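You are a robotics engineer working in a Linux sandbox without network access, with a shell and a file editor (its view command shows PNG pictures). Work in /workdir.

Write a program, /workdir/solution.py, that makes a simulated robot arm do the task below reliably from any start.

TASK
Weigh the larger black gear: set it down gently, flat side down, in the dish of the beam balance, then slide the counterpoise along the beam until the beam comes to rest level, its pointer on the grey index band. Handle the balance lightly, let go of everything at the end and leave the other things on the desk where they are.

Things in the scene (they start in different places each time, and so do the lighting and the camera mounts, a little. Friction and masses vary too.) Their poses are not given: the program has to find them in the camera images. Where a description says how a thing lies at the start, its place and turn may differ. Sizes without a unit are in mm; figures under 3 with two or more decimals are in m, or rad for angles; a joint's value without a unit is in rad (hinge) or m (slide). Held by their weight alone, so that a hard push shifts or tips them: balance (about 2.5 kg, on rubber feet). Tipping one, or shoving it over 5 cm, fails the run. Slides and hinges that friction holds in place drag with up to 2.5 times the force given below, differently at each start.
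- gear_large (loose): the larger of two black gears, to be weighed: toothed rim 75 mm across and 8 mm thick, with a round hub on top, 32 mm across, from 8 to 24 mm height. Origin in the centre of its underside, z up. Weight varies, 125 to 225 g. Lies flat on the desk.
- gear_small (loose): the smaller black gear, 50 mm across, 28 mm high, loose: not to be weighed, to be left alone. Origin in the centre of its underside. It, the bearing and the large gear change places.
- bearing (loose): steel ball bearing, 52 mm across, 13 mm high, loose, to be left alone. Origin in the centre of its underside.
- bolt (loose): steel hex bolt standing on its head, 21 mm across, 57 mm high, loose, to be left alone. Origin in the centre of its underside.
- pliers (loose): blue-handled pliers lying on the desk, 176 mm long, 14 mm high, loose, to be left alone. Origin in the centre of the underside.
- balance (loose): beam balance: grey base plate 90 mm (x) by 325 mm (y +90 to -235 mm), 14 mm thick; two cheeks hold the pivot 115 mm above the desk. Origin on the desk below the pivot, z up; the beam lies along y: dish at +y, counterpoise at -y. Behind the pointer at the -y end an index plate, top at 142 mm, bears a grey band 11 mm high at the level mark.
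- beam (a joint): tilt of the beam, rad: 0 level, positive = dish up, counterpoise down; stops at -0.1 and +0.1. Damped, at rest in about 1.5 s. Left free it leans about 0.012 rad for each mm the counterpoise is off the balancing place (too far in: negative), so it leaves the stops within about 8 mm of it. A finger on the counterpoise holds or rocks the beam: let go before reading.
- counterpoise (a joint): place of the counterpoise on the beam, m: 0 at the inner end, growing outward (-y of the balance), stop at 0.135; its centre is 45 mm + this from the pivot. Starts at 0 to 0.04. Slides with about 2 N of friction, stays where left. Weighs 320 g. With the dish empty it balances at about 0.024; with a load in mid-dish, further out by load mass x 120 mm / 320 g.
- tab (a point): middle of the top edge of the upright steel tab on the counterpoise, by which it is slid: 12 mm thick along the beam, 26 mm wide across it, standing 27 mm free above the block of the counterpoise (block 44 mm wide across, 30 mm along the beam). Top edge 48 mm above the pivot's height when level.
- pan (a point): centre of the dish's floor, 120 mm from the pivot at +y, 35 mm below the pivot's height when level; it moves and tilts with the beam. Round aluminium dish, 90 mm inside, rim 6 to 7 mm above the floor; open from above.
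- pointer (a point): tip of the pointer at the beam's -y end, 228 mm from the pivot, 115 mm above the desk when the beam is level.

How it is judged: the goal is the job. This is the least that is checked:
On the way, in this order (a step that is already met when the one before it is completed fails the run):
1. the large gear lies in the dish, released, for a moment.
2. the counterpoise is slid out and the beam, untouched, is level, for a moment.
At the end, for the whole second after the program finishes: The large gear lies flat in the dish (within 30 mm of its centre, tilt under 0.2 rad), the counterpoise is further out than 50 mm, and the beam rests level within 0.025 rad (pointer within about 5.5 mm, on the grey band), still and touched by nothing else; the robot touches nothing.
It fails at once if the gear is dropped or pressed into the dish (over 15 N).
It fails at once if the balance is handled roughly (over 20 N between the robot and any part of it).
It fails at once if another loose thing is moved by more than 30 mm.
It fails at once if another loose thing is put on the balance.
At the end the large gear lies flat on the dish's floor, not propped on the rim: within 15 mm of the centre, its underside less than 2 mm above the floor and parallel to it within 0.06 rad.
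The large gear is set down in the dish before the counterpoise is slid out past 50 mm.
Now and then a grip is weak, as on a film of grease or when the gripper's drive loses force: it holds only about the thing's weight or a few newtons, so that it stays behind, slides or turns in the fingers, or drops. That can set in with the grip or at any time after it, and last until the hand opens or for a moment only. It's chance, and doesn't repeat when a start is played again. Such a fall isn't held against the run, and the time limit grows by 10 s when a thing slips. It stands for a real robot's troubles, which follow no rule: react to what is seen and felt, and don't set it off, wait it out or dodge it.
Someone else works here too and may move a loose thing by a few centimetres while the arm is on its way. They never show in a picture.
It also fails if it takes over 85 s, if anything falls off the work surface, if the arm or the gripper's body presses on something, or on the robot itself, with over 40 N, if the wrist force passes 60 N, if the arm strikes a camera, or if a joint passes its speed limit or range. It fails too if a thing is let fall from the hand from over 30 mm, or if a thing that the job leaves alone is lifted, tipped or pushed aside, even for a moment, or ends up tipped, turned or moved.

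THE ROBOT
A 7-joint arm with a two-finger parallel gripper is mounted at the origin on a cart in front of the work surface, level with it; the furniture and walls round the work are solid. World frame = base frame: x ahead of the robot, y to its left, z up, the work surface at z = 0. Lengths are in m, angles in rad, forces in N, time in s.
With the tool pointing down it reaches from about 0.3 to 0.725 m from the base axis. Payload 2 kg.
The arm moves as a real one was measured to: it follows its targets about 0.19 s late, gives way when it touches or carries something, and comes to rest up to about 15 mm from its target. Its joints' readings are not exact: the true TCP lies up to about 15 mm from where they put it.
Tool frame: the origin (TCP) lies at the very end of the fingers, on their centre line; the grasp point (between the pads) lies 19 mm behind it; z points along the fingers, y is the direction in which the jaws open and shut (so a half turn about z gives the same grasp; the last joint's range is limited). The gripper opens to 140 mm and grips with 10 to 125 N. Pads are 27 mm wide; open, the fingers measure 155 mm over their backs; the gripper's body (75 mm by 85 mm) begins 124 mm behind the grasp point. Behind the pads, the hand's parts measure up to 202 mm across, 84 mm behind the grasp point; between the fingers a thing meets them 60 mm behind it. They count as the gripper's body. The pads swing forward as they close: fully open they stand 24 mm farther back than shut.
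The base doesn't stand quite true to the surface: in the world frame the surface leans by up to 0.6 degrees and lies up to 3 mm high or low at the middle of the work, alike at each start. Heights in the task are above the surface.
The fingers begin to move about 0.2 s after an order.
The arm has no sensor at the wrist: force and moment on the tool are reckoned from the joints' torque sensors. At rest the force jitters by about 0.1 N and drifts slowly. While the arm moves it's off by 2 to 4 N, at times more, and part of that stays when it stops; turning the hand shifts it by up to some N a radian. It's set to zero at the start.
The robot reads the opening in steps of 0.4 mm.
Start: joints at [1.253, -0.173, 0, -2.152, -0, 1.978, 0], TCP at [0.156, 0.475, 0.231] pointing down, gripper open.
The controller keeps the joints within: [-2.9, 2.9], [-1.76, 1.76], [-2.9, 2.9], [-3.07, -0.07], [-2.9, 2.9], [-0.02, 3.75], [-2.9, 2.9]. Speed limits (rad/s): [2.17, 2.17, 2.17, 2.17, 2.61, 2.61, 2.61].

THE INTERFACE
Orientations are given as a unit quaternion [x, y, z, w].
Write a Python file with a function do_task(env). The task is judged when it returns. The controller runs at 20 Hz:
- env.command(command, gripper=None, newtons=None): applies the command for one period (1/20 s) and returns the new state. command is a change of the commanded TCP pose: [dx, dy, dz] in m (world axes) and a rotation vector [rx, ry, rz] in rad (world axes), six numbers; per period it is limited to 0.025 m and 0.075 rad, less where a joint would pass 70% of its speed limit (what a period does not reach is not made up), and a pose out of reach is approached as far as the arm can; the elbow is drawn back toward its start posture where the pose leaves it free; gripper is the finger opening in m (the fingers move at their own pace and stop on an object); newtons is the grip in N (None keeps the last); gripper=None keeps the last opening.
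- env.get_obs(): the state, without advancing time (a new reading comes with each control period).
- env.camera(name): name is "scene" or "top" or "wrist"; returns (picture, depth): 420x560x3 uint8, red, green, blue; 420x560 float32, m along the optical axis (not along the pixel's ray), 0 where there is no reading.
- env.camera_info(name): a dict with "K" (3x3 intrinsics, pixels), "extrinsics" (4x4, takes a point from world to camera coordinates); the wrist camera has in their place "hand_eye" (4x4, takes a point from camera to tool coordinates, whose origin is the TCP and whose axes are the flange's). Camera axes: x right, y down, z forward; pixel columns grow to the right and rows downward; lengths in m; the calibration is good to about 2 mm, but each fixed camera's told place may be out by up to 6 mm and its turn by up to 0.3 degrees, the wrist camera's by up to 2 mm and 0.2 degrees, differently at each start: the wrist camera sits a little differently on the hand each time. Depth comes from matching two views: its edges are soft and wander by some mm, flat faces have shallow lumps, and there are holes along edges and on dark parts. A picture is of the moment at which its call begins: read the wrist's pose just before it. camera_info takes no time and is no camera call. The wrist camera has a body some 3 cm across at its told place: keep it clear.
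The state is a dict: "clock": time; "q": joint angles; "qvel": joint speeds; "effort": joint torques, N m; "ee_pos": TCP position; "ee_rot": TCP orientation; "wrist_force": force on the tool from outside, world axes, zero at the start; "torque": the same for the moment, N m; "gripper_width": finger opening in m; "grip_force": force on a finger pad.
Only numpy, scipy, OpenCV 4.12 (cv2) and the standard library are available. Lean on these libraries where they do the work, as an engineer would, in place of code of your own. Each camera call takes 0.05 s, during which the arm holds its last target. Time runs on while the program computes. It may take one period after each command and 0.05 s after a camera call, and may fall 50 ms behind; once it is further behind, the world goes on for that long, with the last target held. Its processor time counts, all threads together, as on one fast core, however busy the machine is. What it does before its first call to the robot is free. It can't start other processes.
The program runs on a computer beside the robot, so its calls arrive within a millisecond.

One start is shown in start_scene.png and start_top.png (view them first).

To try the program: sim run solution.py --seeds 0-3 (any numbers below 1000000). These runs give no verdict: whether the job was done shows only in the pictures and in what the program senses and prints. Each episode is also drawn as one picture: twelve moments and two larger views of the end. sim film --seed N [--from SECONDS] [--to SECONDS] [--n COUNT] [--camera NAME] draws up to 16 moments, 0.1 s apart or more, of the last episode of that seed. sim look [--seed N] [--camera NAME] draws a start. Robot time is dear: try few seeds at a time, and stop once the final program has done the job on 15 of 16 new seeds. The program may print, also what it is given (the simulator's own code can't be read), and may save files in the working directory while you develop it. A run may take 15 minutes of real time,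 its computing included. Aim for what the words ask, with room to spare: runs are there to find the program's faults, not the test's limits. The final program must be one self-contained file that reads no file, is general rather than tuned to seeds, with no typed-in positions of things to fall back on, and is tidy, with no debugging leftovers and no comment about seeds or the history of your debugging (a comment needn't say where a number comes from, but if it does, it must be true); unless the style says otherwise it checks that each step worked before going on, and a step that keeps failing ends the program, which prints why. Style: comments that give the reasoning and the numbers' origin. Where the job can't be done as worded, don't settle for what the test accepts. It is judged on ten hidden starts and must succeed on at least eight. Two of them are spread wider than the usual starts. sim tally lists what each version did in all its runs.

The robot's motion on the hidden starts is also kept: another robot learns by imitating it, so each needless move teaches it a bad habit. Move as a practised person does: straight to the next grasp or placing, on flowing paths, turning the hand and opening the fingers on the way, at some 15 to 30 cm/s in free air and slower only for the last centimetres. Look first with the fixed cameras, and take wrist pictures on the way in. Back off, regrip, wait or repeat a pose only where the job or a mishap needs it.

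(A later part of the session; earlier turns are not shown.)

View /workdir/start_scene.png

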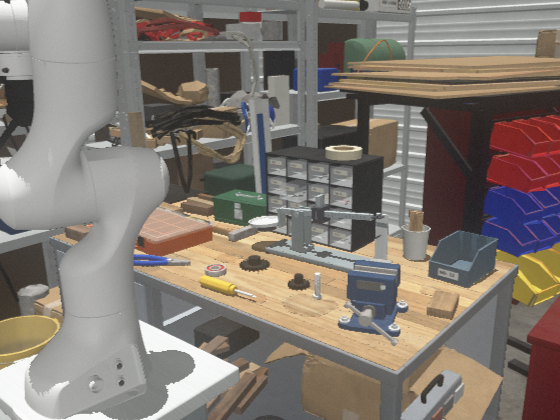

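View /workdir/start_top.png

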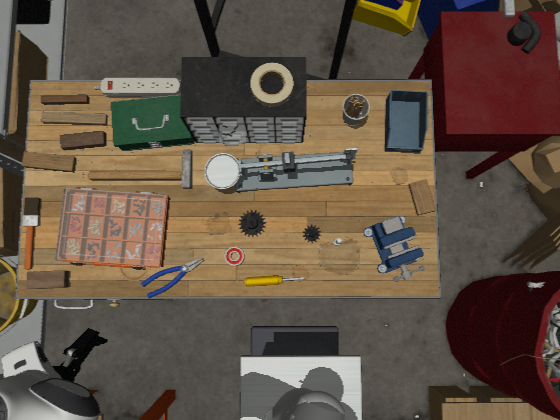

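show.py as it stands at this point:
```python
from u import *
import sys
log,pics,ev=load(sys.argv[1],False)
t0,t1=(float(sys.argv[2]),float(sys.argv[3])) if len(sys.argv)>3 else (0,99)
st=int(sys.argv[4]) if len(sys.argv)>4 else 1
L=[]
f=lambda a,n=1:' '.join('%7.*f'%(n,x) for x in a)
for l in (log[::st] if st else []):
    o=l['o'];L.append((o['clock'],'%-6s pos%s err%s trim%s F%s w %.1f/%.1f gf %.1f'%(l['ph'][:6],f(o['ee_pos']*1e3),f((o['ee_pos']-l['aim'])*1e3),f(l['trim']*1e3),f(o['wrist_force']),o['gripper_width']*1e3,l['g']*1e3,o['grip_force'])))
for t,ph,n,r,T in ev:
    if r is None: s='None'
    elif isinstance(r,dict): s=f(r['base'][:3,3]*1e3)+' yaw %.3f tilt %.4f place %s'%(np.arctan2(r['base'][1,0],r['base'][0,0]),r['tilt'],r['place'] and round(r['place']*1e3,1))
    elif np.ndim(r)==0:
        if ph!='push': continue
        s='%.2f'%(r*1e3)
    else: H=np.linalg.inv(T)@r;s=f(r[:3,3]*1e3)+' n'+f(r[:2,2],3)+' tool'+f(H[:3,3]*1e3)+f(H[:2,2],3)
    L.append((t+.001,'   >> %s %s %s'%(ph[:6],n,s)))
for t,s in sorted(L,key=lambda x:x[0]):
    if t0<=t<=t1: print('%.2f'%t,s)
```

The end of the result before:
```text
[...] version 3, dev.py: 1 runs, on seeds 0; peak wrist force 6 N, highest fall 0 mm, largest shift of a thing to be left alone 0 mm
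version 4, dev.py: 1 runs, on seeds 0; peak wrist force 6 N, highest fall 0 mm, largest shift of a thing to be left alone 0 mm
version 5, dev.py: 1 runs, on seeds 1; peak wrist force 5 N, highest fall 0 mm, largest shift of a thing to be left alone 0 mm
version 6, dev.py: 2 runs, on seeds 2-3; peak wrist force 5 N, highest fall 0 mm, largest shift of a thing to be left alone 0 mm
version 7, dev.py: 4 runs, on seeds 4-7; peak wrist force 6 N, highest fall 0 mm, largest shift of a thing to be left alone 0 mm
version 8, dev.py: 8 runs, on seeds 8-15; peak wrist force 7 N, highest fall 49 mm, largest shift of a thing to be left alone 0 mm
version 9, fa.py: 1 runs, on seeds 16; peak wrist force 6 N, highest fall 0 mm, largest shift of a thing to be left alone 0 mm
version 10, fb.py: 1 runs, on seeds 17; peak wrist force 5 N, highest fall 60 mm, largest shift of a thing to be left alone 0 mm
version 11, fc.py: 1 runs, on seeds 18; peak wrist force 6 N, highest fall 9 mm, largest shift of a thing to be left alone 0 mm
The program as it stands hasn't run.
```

```bash
cd /workdir && python3 show.py 19 0 22 0.4 | grep -v counterpoise_pl | cut -c1-150; python3 -m pyflakes solution.py 2>&1 | head; awk 'length>105' solution.py
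```

```text
        probes += [(x, y, *on_plate) for y in (-0.230, -0.225)] + [(x, y, *on_desk) for y in (-0.241, -0.247)]
        pose = pose @ [[c, -s, 0, a], [s * ca, c * ca, -sa, -d * sa], [s * sa, c * sa, ca, d * ca], [0, 0, 0, 1]]
        if angle_between(gear[:3, 2], view.desk[:3, 2]) < 0.06 and into(view.desk, gear[:3, 3])[2] < 0.003:
        return np.hypot(x, y) < 0.011 and z < 0.002 and angle_between(pan[:3, 2], self.gear[:3, 2]) < 0.05
            return np.append(self.astride(place, -BEAM_STOP)[:2], self.astride(FIRST_PLACE, -BEAM_STOP)[2])
        corners = [start + [0, 0.005, 0.05], [0, start[1] - 0.02, clear - 0.025], [0, tab[1], clear], tab]
                wave = np.exp(np.interp(self.balance.place, SWING_PLACES, SWINGS) * (times[free] - times[-1]))
            print(f"{self.arm.now:.1f} s: counterpoise at {place * 1000:.1f} mm, beam at {tilt:+.3f} rad")
Traceback (most recent call last):
  File "/workdir/show.py", line 5, in <module>
    st=int(sys.argv[4]) if len(sys.argv)>4 else 1
       ~~~^^^^^^^^^^^^^
ValueError: invalid literal for int() with base 10: '0.4'
```

```bash
cd /workdir && cat show.py; python3 show.py 19 0 22 5 | grep -v counterpoise_pl | cut -c1-150; cat fc.py | tail -60 | head -30
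```

```text
from u import *
import sys
log,pics,ev=load(sys.argv[1],False)
t0,t1=(float(sys.argv[2]),float(sys.argv[3])) if len(sys.argv)>3 else (0,99)
st=int(sys.argv[4]) if len(sys.argv)>4 else 1
L=[]
f=lambda a,n=1:' '.join('%7.*f'%(n,x) for x in a)
for l in (log[::st] if st else []):
    o=l['o'];L.append((o['clock'],'%-6s pos%s err%s trim%s F%s w %.1f/%.1f gf %.1f'%(l['ph'][:6],f(o['ee_pos']*1e3),f((o['ee_pos']-l['aim'])*1e3),f(l['trim']*1e3),f(o['wrist_force']),o['gripper_width']*1e3,l['g']*1e3,o['grip_force'])))
for t,ph,n,r,T in ev:
    if r is None: s='None'
    elif isinstance(r,dict): s=f(r['base'][:3,3]*1e3)+' yaw %.3f tilt %.4f place %s'%(np.arctan2(r['base'][1,0],r['base'][0,0]),r['tilt'],r['place'] and round(r['place']*1e3,1))
    elif np.ndim(r)==0:
        if ph!='push': continue
        s='%.2f'%(r*1e3)
    else: H=np.linalg.inv(T)@r;s=f(r[:3,3]*1e3)+' n'+f(r[:2,2],3)+' tool'+f(H[:3,3]*1e3)+f(H[:2,2],3)
    L.append((t+.001,'   >> %s %s %s'%(ph[:6],n,s)))
for t,s in sorted(L,key=lambda x:x[0]):
    if t0<=t<=t1: print('%.2f'%t,s)
0.00    >> survey spot_gear   460.0   168.0     2.7 n  0.007  -0.001 tool -197.6   384.4   229.0  0.003   0.007
0.00    >> survey spot_balance   628.2   115.0     1.1 yaw -0.007 tilt 0.0039 place None
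0.23 pick_g pos  156.4   475.4   232.0 err   -0.5     0.5     0.1 trim   -0.0    -0.7    -0.1 F   -0.1     0.0     0.2 w 140.1/58.0 gf 0.0
0.47 pick_g pos  164.0   468.6   230.3 err  -20.8    21.9     5.6 trim    5.2    -3.4     0.3 F   -1.3     0.8     0.3 w 117.6/58.0 gf 0.0
0.72 pick_g pos  199.2   437.6   222.1 err  -28.3    33.9     9.1 trim   -0.3    -2.6     0.7 F   -0.7    -0.1     0.6 w 58.4/58.0 gf 0.0
0.97 pick_g pos  241.7   392.5   210.4 err  -30.5    34.0    10.7 trim   -2.0    -1.6     0.6 F    0.8     0.3     0.3 w 58.1/58.0 gf 0.0
1.23 pick_g pos  284.3   346.8   196.9 err  -32.4    33.3    11.9 trim   -3.0    -0.5     0.6 F    0.6    -0.2    -0.9 w 58.1/58.0 gf 0.0
1.48 pick_g pos  326.4   301.7   182.7 err  -34.5    32.9    14.4 trim   -1.1     1.1    -2.9 F    1.3     0.3    -0.1 w 58.1/58.0 gf 0.0
1.73 pick_g pos  369.2   257.8   165.1 err  -35.1    32.9    17.1 trim    0.5     1.7    -5.7 F    1.3     0.2     1.1 w 58.1/58.0 gf 0.0
1.73    >> pick_g fit_gear None
1.73    >> pick_g spot_gear None
1.98    >> pick_g fit_gear   499.8   181.0     8.9 n -0.013   0.000 tool   88.7    44.4   130.6 -0.016  -0.004
2.08 pick_g pos  424.8   197.6   130.9 err  -34.8     9.7     9.3 trim    5.9     7.9     0.3 F    2.0     0.4    -0.5 w 58.1/58.0 gf 0.0
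2.23    >> pick_g fit_gear   499.3   182.0     8.3 n -0.013   0.002 tool   51.5     2.0   115.5 -0.013  -0.002
2.38 pick_g pos  472.7   188.6   123.0 err  -22.5     7.6    21.6 trim    5.0     8.6    -5.0 F    1.7     1.2     1.6 w 58.1/58.0 gf 0.0
2.48    >> pick_g fit_gear   498.9   180.3     7.9 n -0.012   0.003 tool   11.6    10.0   108.3  0.003  -0.008
2.67 pick_g pos  496.9   181.2    87.5 err   -1.6     0.7    29.7 trim   -0.5     7.4    -3.7 F    2.3     0.7     1.9 w 58.1/58.0 gf 0.0
2.73    >> pick_g fit_gear   499.0   180.5     7.7 n -0.012   0.003 tool    0.3    -0.5    72.3  0.001   0.001
2.98 pick_g pos  496.9   183.7    44.5 err   -1.9     3.2    17.2 trim    0.2     4.2    -5.0 F    2.6     0.5     0.3 w 58.1/58.0 gf 0.0
2.98    >> pick_g fit_gear   498.5   181.1     7.6 n -0.012   0.002 tool    1.2     2.4    36.9 -0.002   0.003
3.27 pick_g pos  497.7   179.9    21.0 err   -0.7    -1.1     1.3 trim    0.3     5.4    -1.7 F    2.7    -0.3    -0.4 w 58.1/58.0 gf 0.0
3.52 pick_g pos  497.4   182.4    19.7 err   -1.0     1.4     0.1 trim    1.4     1.2    -2.7 F    3.0    -0.2    -0.1 w 48.2/0.0 gf 0.0
3.68    >> carry_ fit_gear   499.1   182.2     7.4 n -0.009   0.003 tool    0.8     0.1    12.5 -0.001   0.002
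3.83 carry_ pos  498.2   182.4    20.0 err   -0.3     1.4   -10.2 trim   -6.1    -2.6     4.0 F    2.0    -0.2     0.4 w 28.2/0.0 gf 29.2
3.93    >> carry_ fit_gear   499.4   181.8     8.4 n -0.018  -0.002 tool    0.9     0.1    12.6 -0.009   0.007
4.12 carry_ pos  497.6   180.5    35.9 err   -1.2    -0.5   -46.5 trim   -1.1    -0.6    12.0 F    1.0    -0.0    -5.2 w 28.2/0.0 gf 29.2
4.18    >> carry_ fit_gear   498.8   179.8    32.2 n -0.008   0.007 tool    1.1     0.5    12.5 -0.010   0.007
4.42 carry_ pos  502.0   184.8   103.8 err   -3.6    -2.8   -20.6 trim   -1.6    -4.1     2.3 F    2.4     0.7    -1.3 w 28.2/0.0 gf 29.2
4.43    >> carry_ fit_gear   503.0   184.1    91.3 n -0.006   0.013 tool    1.0     0.4    12.5 -0.008   0.013
4.43    >> carry_ spot_balance   640.7   145.0     9.7 yaw -0.019 tilt 0.0039 place None
4.43    >> carry_ fit_balance   637.9   145.0     9.6 yaw 0.019 tilt 0.0039 place None
4.68    >> carry_ fit_gear   506.5   187.9   114.6 n -0.009   0.039 tool    1.4     0.4    12.5 -0.009   0.005
4.68    >> carry_ spot_balance   636.1   115.1    10.0 yaw 0.043 tilt 0.0039 place None
4.68    >> carry_ fit_balance   639.4   110.0    10.1 yaw 0.015 tilt 0.0039 place None
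4.88 carry_ pos  523.5   209.0   134.8 err  -48.7   -23.7    -2.4 trim    6.1     0.2    -0.0 F    0.7     0.3    -2.1 w 28.2/0.0 gf 29.2
4.93    >> carry_ fit_gear   530.3   212.0   123.1 n -0.005   0.065 tool    1.1     0.9    12.5 -0.008   0.003
4.93    >> carry_ fit_balance   640.1   110.2     9.9 yaw 0.013 tilt 0.0215 place None
5.18 carry_ pos  578.0   231.6   139.8 err  -48.1    -3.5     5.4 trim   14.2     5.3    -0.9 F    1.0     0.4    -0.7 w 28.2/0.0 gf 29.2
5.18    >> carry_ fit_gear   579.4   230.6   127.3 n -0.016   0.084 tool    1.3    -0.1    12.5 -0.011   0.005
5.18    >> carry_ fit_balance   640.0   108.7     9.7 yaw 0.018 tilt 0.0170 place None
5.43    >> carry_ fit_gear   624.7   230.0   116.9 n -0.021   0.098 tool    1.4    -0.3    12.6 -0.007   0.004
5.43    >> carry_ fit_balance   639.8   106.9     9.6 yaw 0.013 tilt 0.0164 place None
5.59 carry_ pos  633.6   228.1   120.3 err   -1.8    -1.7    -1.2 trim   16.5     6.4     1.8 F    2.2    -0.7    -0.8 w 38.7/40.0 gf 0.0
5.69    >> recove fit_gear None
5.69    >> recove spot_gear   636.0   222.3    78.1 n -0.013   0.004 tool    0.5     1.7    41.8 -0.002   0.103
5.69    >> recove fit_gear   635.8   221.3    77.7 n -0.017   0.098 tool    0.3     2.7    42.3 -0.005   0.009
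5.91    >> recove fit_gear   636.2   221.1    77.5 n -0.015   0.100 tool    0.9     4.0    42.7 -0.002   0.007
5.91    >> recove fit_balance   639.7   106.3     9.4 yaw 0.011 tilt -0.0986 place None
5.91    >> recove fit_gear   636.2   221.1    77.5 n -0.015   0.100 tool    0.9     4.0    42.7 -0.002   0.007
6.07 go_to_ pos  634.5   229.9   119.5 err   -0.1     0.3    -0.8 trim   16.8     5.7     4.4 F    1.2    -0.4    -0.5 w 58.1/58.0 gf 0.0
6.27    >> go_to_ fit_balance   640.0   106.5     9.5 yaw 0.013 tilt -0.0979 place None
6.37 go_to_ pos  632.5   229.5   132.8 err   -1.9    -0.7   -29.0 trim   10.3     3.1    10.3 F    2.0    -0.2    -1.3 w 58.1/58.0 gf 0.0
6.52    >> go_to_ fit_balance   640.1   106.3     9.5 yaw 0.012 tilt -0.0987 place None
6.67 go_to_ pos  634.0   225.5   180.4 err   -1.6    16.0    -8.4 trim    2.2     7.4     1.5 F    3.2     0.2     1.3 w 58.1/58.0 gf 0.0
6.77    >> go_to_ fit_balance   640.3   105.7     9.4 yaw 0.015 tilt -0.0997 place None
6.97 go_to_ pos  634.5   191.6   194.2 err   -2.1    40.7    -8.8 trim    8.8    10.4     3.1 F    1.8     2.5    -0.2 w 58.1/58.0 gf 0.0
7.02    >> go_to_ fit_balance   639.7   105.2     9.3 yaw 0.015 tilt -0.1001 place 24.3
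7.27 go_to_ pos  637.8   123.6   208.8 err    0.4    42.0     0.4 trim    7.8    13.7     1.7 F    1.4     0.2     1.2 w 58.1/58.0 gf 0.0
7.27    >> go_to_ fit_balance   638.7   104.7     8.9 yaw 0.014 tilt -0.1001 place 25.3
7.52    >> go_to_ fit_balance   637.5   104.0     8.4 yaw 0.015 tilt -0.0999 place 26.5
7.62 go_to_ pos  635.7    56.0   200.6 err   -1.1    14.5    19.4 trim   11.0    14.9     0.1 F    2.6    -0.1     0.4 w 58.1/58.0 gf 0.0
7.87 go_to_ pos  632.7    41.5   178.7 err   -3.7     3.2    10.4 trim   16.2    13.4    -0.9 F    1.9     0.4     0.6 w 58.1/58.0 gf 0.0
8.12 push   pos  633.8    40.8   167.3 err   -2.6     3.2     2.5 trim   17.6     0.2    -1.4 F    1.0     0.7     1.1 w 58.1/24.0 gf 0.0
8.12    >> push fit_balance   636.7   104.0     8.3 yaw 0.016 tilt -0.1001 place 25.5
8.32    >> push fit_balance   636.5   103.9     8.1 yaw 0.017 tilt -0.1002 place 25.8
8.47 push   pos  635.0    31.0   164.8 err   -0.9    -0.2    -0.0 trim   16.4     3.7    -0.3 F    2.3     1.5     0.8 w 23.9/24.0 gf 0.1
8.52    >> push fit_balance   636.5   103.6     8.1 yaw 0.017 tilt -0.1005 place 28.6
8.72    >> push fit_balance   636.6   103.4     8.0 yaw 0.016 tilt -0.1005 place 28.3
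8.82 push   pos  635.2    30.8   164.6 err   -0.8    10.3    -0.3 trim   15.8    -2.6     0.7 F    2.7     5.2    -0.4 w 23.9/24.0 gf 2.3
8.92    >> push fit_balance   636.4   103.1     8.0 yaw 0.016 tilt -0.0952 place 29.3
9.12 push   pos  635.2    18.8   164.0 err   -0.9    16.3    -1.1 trim   15.2    -4.4     2.2 F    2.8     5.6    -1.1 w 23.9/24.0 gf 2.5
9.12    >> push fit_balance   636.2   103.1     7.9 yaw 0.017 tilt -0.0747 place 39.6
9.32    >> push fit_balance   635.9   103.0     7.8 yaw 0.018 tilt -0.0594 place 52.6
9.47 push   pos  635.2    -3.1   163.7 err   -0.9    10.4    -1.5 trim   15.3    -3.0     3.4 F    1.5     5.0    -0.3 w 23.9/24.0 gf 2.3
9.52    >> push fit_balance   635.7   102.3     7.7 yaw 0.017 tilt -0.0534 place 61.2
9.72    >> push fit_balance   635.4   102.1     7.5 yaw 0.017 tilt -0.0505 place 67.1
9.82 push   pos  635.0   -14.2   163.7 err   -0.9     7.5    -1.7 trim   15.3    -5.1     4.3 F    2.2     6.0    -0.6 w 23.9/24.0 gf 2.3
9.82    >> push fit_balance   635.3   102.2     7.5 yaw 0.017 tilt -0.0488 place 69.7
9.92    >> push fit_balance   635.3   101.9     7.5 yaw 0.017 tilt -0.0478 place 71.7
10.02    >> push fit_balance   635.3   102.1     7.5 yaw 0.018 tilt -0.0469 place 73.7
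10.12    >> push fit_balance   635.2   102.1     7.5 yaw 0.018 tilt -0.0464 place 75.5
10.22    >> push fit_balance   635.2   101.9     7.4 yaw 0.018 tilt -0.0461 place 76.4
10.32 read_b pos  634.9   -23.4   163.8 err   -0.0    -1.1     0.0 trim   15.4    -3.3     4.6 F    2.3     6.0    -0.8 w 23.9/58.0 gf 2.3
10.57 read_b pos  635.1   -25.2   164.5 err    0.1    -2.9     0.8 trim   15.2    -1.2     4.2 F    1.9     2.2     0.4 w 46.5/58.0 gf 0.0
10.57    >> read_b fit_balance   635.2   102.4     7.4 yaw 0.017 tilt -0.0660 place 80.4
10.67    >> read_b fit_balance   635.1   102.4     7.4 yaw 0.019 tilt -0.1002 place 80.6
10.77    >> read_b fit_balance   635.0   102.2     7.4 yaw 0.020 tilt -0.1009 place 80.6
10.87    >> read_b fit_balance   635.1   102.2     7.4 yaw 0.019 tilt -0.1004 place 80.6
10.97    >> read_b fit_balance   635.1   102.3     7.4 yaw 0.019 tilt -0.1001 place 80.3
11.07 read_b pos  635.2   -27.1   165.2 err   -0.0     0.1    -0.0 trim   15.0     3.7     2.7 F    2.1     2.3     0.1 w 58.1/58.0 gf 0.0
11.17    >> push fit_balance   635.2   102.2     7.4 yaw 0.018 tilt -0.1005 place 80.5
11.37 push   pos  634.9   -31.9   165.1 err   -0.6    -1.8    -0.1 trim   16.7     0.1     2.9 F    2.6     3.4    -2.1 w 37.0/35.8 gf 1.4
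11.37    >> push fit_balance   635.1   102.0     7.5 yaw 0.018 tilt -0.0877 place 83.9
11.47    >> push fit_balance   634.9   102.1     7.4 yaw 0.018 tilt -0.0846 place 83.8
11.57    >> push fit_balance   634.9   102.1     7.3 yaw 0.018 tilt -0.0839 place 83.8
11.67    >> push fit_balance   634.9   101.8     7.4 yaw 0.018 tilt -0.0828 place 83.9
11.77    >> push fit_balance   635.0   101.6     7.3 yaw 0.018 tilt -0.0823 place 83.7
11.87 push   pos  634.7   -32.8   164.9 err   -0.8     9.1    -0.5 trim   19.2    -6.1     3.2 F    3.1     6.6    -2.2 w 35.9/35.8 gf 2.4
11.87    >> push fit_balance   634.9   101.6     7.3 yaw 0.017 tilt -0.0815 place 84.3
11.97    >> push fit_balance   634.9   101.6     7.3 yaw 0.018 tilt -0.0810 place 86.8
12.07    >> push fit_balance   634.7   101.6     7.2 yaw 0.018 tilt -0.0792 place 90.2
12.27 read_b pos  634.6   -42.9   165.2 err    0.0    -2.7     0.2 trim   19.7    -1.1     3.0 F    3.3     2.3    -1.6 w 35.9/58.0 gf 0.9
12.42    >> read_b fit_balance   634.7   101.8     7.2 yaw 0.018 tilt -0.0720 place 94.6
12.52    >> read_b fit_balance   634.7   101.8     7.2 yaw 0.019 tilt -0.0637 place 94.9
12.62 read_b pos  634.6   -44.3   165.2 err   -0.0    -0.2    -0.0 trim   19.6     2.8     2.7 F    1.7     1.5    -0.3 w 58.1/58.0 gf 0.0
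12.62    >> read_b fit_balance   634.7   102.0     7.2 yaw 0.019 tilt -0.0557 place 94.9
12.72    >> read_b fit_balance   634.7   102.5     7.2 yaw 0.018 tilt -0.0475 place 95.4
12.82    >> read_b fit_balance   634.8   102.3     7.2 yaw 0.017 tilt -0.0421 place 94.7
12.92    >> read_b fit_balance   634.8   102.1     7.2 yaw 0.017 tilt -0.0386 place 95.1
13.02    >> read_b fit_balance   634.7   102.4     7.2 yaw 0.018 tilt -0.0372 place 94.7
13.12 read_b pos  634.6   -44.1   165.2 err   -0.0    -0.0    -0.0 trim   19.6     2.8     2.8 F    1.9     1.0     0.0 w 58.1/58.0 gf 0.0
13.12    >> read_b fit_balance   634.7   102.2     7.2 yaw 0.017 tilt -0.0372 place 95.2
13.27    >> push fit_balance   634.8   102.3     7.2 yaw 0.017 tilt -0.0398 place 95.2
13.37    >> push fit_balance   634.8   102.3     7.2 yaw 0.017 tilt -0.0420 place 95.4
13.47    >> push fit_balance   634.8   102.3     7.2 yaw 0.017 tilt -0.0438 place 95.1
13.57 push   pos  634.8   -48.1   165.5 err   -0.2    -0.9     0.3 trim   21.7    -0.7     2.3 F    1.5     1.1     0.4 w 35.2/35.2 gf 0.1
13.57    >> push fit_balance   634.9   102.3     7.2 yaw 0.016 tilt -0.0353 place 98.2
13.67    >> push fit_balance   635.0   102.1     7.2 yaw 0.017 tilt -0.0339 place 98.1
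13.77    >> push fit_balance   635.1   101.9     7.2 yaw 0.016 tilt -0.0334 place 98.2
13.87    >> push fit_balance   635.0   102.0     7.1 yaw 0.017 tilt -0.0320 place 98.1
13.97    >> push fit_balance   634.9   101.7     7.1 yaw 0.018 tilt -0.0278 place 98.0
14.07 push   pos  635.2   -49.2   164.4 err   -0.1     2.8    -0.9 trim   23.4    -5.3     2.4 F    0.3     4.0    -0.7 w 35.2/35.2 gf 2.0
14.07    >> push fit_balance   634.9   101.9     7.1 yaw 0.017 tilt -0.0226 place 98.4
14.37 read_b pos  635.6   -50.2   163.5 err    0.4    -0.9    -0.5 trim   23.3    -4.1     3.0 F    2.4     0.2     0.3 w 45.1/58.0 gf 0.0
14.42    >> read_b fit_balance   634.6   102.0     7.1 yaw 0.018 tilt -0.0130 place 97.8
14.52    >> read_b fit_balance   634.8   101.8     7.0 yaw 0.016 tilt -0.0125 place 97.3
14.62    >> read_b fit_balance   634.6   102.1     7.1 yaw 0.016 tilt -0.0117 place 97.6
14.72    >> read_b fit_balance   634.6   102.0     7.1 yaw 0.015 tilt -0.0104 place 97.9
14.82 read_b pos  638.1   -55.2   166.5 err    0.0     0.4    -0.0 trim   20.2     3.1     0.1 F    1.7     0.4    -0.5 w 58.1/58.0 gf 0.0
14.82    >> read_b fit_balance   634.6   101.8     7.1 yaw 0.016 tilt -0.0095 place 97.5
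14.92    >> read_b fit_balance   634.4   102.2     7.1 yaw 0.017 tilt -0.0089 place 98.1
15.02    >> read_b fit_balance   634.4   102.1     7.0 yaw 0.015 tilt -0.0076 place 98.2
15.12    >> read_b fit_balance   634.4   102.1     7.1 yaw 0.016 tilt -0.0072 place 97.9
15.27 withdr pos  638.1   -54.9   166.5 err   -0.0    -0.0    -0.8 trim   18.8     2.5     0.4 F    1.5     0.4    -0.4 w 58.1/58.0 gf 0.0
15.52 withdr pos  638.8   -54.9   168.6 err    0.7    -0.0   -21.0 trim   11.2     3.4     4.4 F    1.3     0.2    -0.9 w 58.1/58.0 gf 0.0
15.77 withdr pos  638.7   -54.8   193.5 err    0.6     0.1   -16.3 trim   11.1     3.1     5.2 F    1.7     1.4    -0.2 w 58.1/58.0 gf 0.0
16.02 withdr pos  639.1   -54.9   213.9 err    1.0    -0.1    -2.3 trim   10.3     3.1     1.7 F    1.9     1.0     0.8 w 58.1/58.0 gf 0.0
16.07    >> withdr fit_balance   635.2   101.3     7.0 yaw 0.014 tilt -0.0086 place 97.7
        raise Failure("the beam is still not level after ten pushes")

    def withdraw(self):
        """Lift the hand off the balance and return the beam's tilt as seen from there."""
        self.arm.glide([self.arm.aim + 0.05 * UP], 0.2)
        self.arm.settle(0.005, 0.3)
        self.read_counterpoise()
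        return self.balance.tilt


def do_task(env):
    try:
        Job(env).run()
    except Failure as failure:
        print(f"Stopped: {failure}")


def inject(j,ph,g,n): return g,n
_do_task = do_task
def do_task(env):
    import pickle, os, traceback
    log=[];pics=[]
    class Rec:
        def get_obs(s): return env.get_obs()
        def camera_info(s,n): return env.camera_info(n)
        def camera(s,n):
            o=env.get_obs(); im,d=env.camera(n); pics.append(dict(n=n,obs=o,im=im,d=d,info=env.camera_info(n))); return im,d
        def command(s,c,gripper=None,newtons=None):
            gripper,newtons=inject(J[0],ph[0],gripper,newtons)
            o=env.command(c,gripper=gripper,newtons=newtons); a=J[0].arm
```

```bash
cd /workdir && python3 show.py 19 11.0 11.7 1 | cut -c1-150;  python3 show.py 19 13.1 14.5 1 | cut -c1-150
```

```text
11.07 read_b pos  635.2   -27.1   165.2 err   -0.0     0.1    -0.0 trim   15.0     3.7     2.7 F    2.1     2.3     0.1 w 58.1/58.0 gf 0.0
11.12 push   pos  635.2   -27.1   165.2 err   -0.1     0.0    -0.0 trim   15.3    -3.3     2.9 F    2.0     1.9     0.1 w 58.1/35.8 gf 0.0
11.17 push   pos  635.1   -27.2   165.1 err   -0.1    -0.1    -0.0 trim   15.5    -3.4     2.9 F    2.0     2.6     0.1 w 58.1/35.8 gf 0.0
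11.17    >> push counterpoise_place 80.46
11.17    >> push fit_balance   635.2   102.2     7.4 yaw 0.018 tilt -0.1005 place 80.5
11.27 push   pos  635.0   -29.7   165.1 err   -0.3    -1.1    -0.0 trim   15.9    -3.3     2.9 F    2.0     2.0     0.6 w 58.1/35.8 gf 0.0
11.32 push   pos  634.9   -31.5   165.1 err   -0.5    -2.2    -0.1 trim   16.3    -1.1     2.9 F    2.3     1.8     0.5 w 48.2/35.8 gf 0.0
11.37 push   pos  634.9   -31.9   165.1 err   -0.6    -1.8    -0.1 trim   16.7     0.1     2.9 F    2.6     3.4    -2.1 w 37.0/35.8 gf 1.4
11.37    >> push counterpoise_place 83.91
11.37    >> push fit_balance   635.1   102.0     7.5 yaw 0.018 tilt -0.0877 place 83.9
11.47 push   pos  634.8   -31.2   165.0 err   -0.7     0.4    -0.3 trim   17.0    -0.9     3.0 F    2.0     2.3     0.5 w 35.9/35.8 gf 0.4
11.47    >> push counterpoise_place 83.84
11.47    >> push fit_balance   634.9   102.1     7.4 yaw 0.018 tilt -0.0846 place 83.8
11.57 push   pos  634.8   -31.4   164.9 err   -0.7     3.7    -0.3 trim   17.8    -2.4     3.0 F    2.0     3.4    -0.8 w 35.9/35.8 gf 1.0
11.57    >> push counterpoise_place 83.81
11.57    >> push fit_balance   634.9   102.1     7.3 yaw 0.018 tilt -0.0839 place 83.8
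11.67 push   pos  634.8   -31.7   164.9 err   -0.7     6.2    -0.4 trim   18.4    -3.1     3.1 F    2.5     5.5    -1.5 w 35.9/35.8 gf 2.1
11.67    >> push counterpoise_place 83.92
11.67    >> push fit_balance   634.9   101.8     7.4 yaw 0.018 tilt -0.0828 place 83.9
13.12 read_b pos  634.6   -44.1   165.2 err   -0.0    -0.0    -0.0 trim   19.6     2.8     2.8 F    1.9     1.0     0.0 w 58.1/58.0 gf 0.0
13.12    >> read_b fit_balance   634.7   102.2     7.2 yaw 0.017 tilt -0.0372 place 95.2
13.22 read_b pos  634.6   -44.2   165.2 err   -0.0    -0.0    -0.0 trim   19.6     2.8     2.8 F    1.7     1.0    -0.2 w 58.1/58.0 gf 0.0
13.27 push   pos  634.6   -44.2   165.1 err   -0.1    -0.0    -0.0 trim   20.2    -3.9     2.8 F    1.8     1.1    -0.1 w 58.1/35.2 gf 0.0
13.27    >> push counterpoise_place 95.16
13.27    >> push fit_balance   634.8   102.3     7.2 yaw 0.017 tilt -0.0398 place 95.2
13.37 push   pos  634.6   -45.1   165.2 err   -0.2    -1.0     0.1 trim   20.5    -3.9     2.8 F    1.4     1.5     0.1 w 58.1/35.2 gf 0.0
13.37    >> push counterpoise_place 95.37
13.37    >> push fit_balance   634.8   102.3     7.2 yaw 0.017 tilt -0.0420 place 95.4
13.47 push   pos  634.7   -48.2   165.6 err   -0.2    -2.6     0.4 trim   21.1    -3.1     2.7 F    0.9     1.0     0.3 w 48.2/35.2 gf 0.0
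13.47    >> push counterpoise_place 95.08
13.47    >> push fit_balance   634.8   102.3     7.2 yaw 0.017 tilt -0.0438 place 95.1
13.57 push   pos  634.8   -48.1   165.5 err   -0.2    -0.9     0.3 trim   21.7    -0.7     2.3 F    1.5     1.1     0.4 w 35.2/35.2 gf 0.1
13.57    >> push counterpoise_place 98.16
13.57    >> push fit_balance   634.9   102.3     7.2 yaw 0.016 tilt -0.0353 place 98.2
13.67 push   pos  635.1   -48.2   165.8 err   -0.1     0.5     0.6 trim   22.4    -2.3     2.4 F    0.3     1.4     0.5 w 35.2/35.2 gf 0.7
13.67    >> push counterpoise_place 98.09
13.67    >> push fit_balance   635.0   102.1     7.2 yaw 0.017 tilt -0.0339 place 98.1
13.77 push   pos  635.2   -48.4   165.9 err   -0.1     1.8     0.7 trim   22.8    -3.0     2.0 F    0.5     2.9    -0.1 w 35.2/35.2 gf 1.3
13.77    >> push counterpoise_place 98.20
13.77    >> push fit_balance   635.1   101.9     7.2 yaw 0.016 tilt -0.0334 place 98.2
13.87 push   pos  635.2   -48.5   165.7 err   -0.1     2.2     0.5 trim   23.2    -4.0     2.0 F    0.4     3.5    -0.5 w 35.2/35.2 gf 1.6
13.87    >> push counterpoise_place 98.10
13.87    >> push fit_balance   635.0   102.0     7.1 yaw 0.017 tilt -0.0320 place 98.1
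13.97 push   pos  635.2   -48.8   165.2 err   -0.1     2.6    -0.1 trim   23.4    -4.8     2.0 F    0.4     3.8    -0.8 w 35.2/35.2 gf 1.7
13.97    >> push counterpoise_place 97.97
13.97    >> push fit_balance   634.9   101.7     7.1 yaw 0.018 tilt -0.0278 place 98.0
14.07 push   pos  635.2   -49.2   164.4 err   -0.1     2.8    -0.9 trim   23.4    -5.3     2.4 F    0.3     4.0    -0.7 w 35.2/35.2 gf 2.0
14.07    >> push counterpoise_place 98.35
14.07    >> push fit_balance   634.9   101.9     7.1 yaw 0.017 tilt -0.0226 place 98.4
14.17 read_b pos  635.3   -49.5   163.7 err    0.0    -0.2    -0.3 trim   23.4    -4.3     2.3 F    0.6     4.2    -0.7 w 35.2/58.0 gf 2.2
14.22 read_b pos  635.3   -49.5   163.3 err    0.0    -0.2    -0.6 trim   23.4    -4.1     2.7 F    0.5     3.3    -0.4 w 35.2/58.0 gf 1.8
14.27 read_b pos  635.2   -49.4   163.1 err   -0.0    -0.1    -0.8 trim   23.4    -4.2     2.9 F    1.0     2.1    -0.3 w 35.2/58.0 gf 1.0
14.32 read_b pos  635.3   -49.5   163.1 err    0.0    -0.2    -0.9 trim   23.4    -4.3     3.0 F    0.5     2.5    -0.1 w 35.2/58.0 gf 1.4
14.37 read_b pos  635.6   -50.2   163.5 err    0.4    -0.9    -0.5 trim   23.3    -4.1     3.0 F    2.4     0.2     0.3 w 45.1/58.0 gf 0.0
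14.42 read_b pos  636.3   -51.6   164.3 err    1.1    -2.3     0.4 trim   23.0    -3.2     2.6 F    2.3     0.4     0.2 w 56.7/58.0 gf 0.0
14.42    >> read_b fit_balance   634.6   102.0     7.1 yaw 0.018 tilt -0.0130 place 97.8
```

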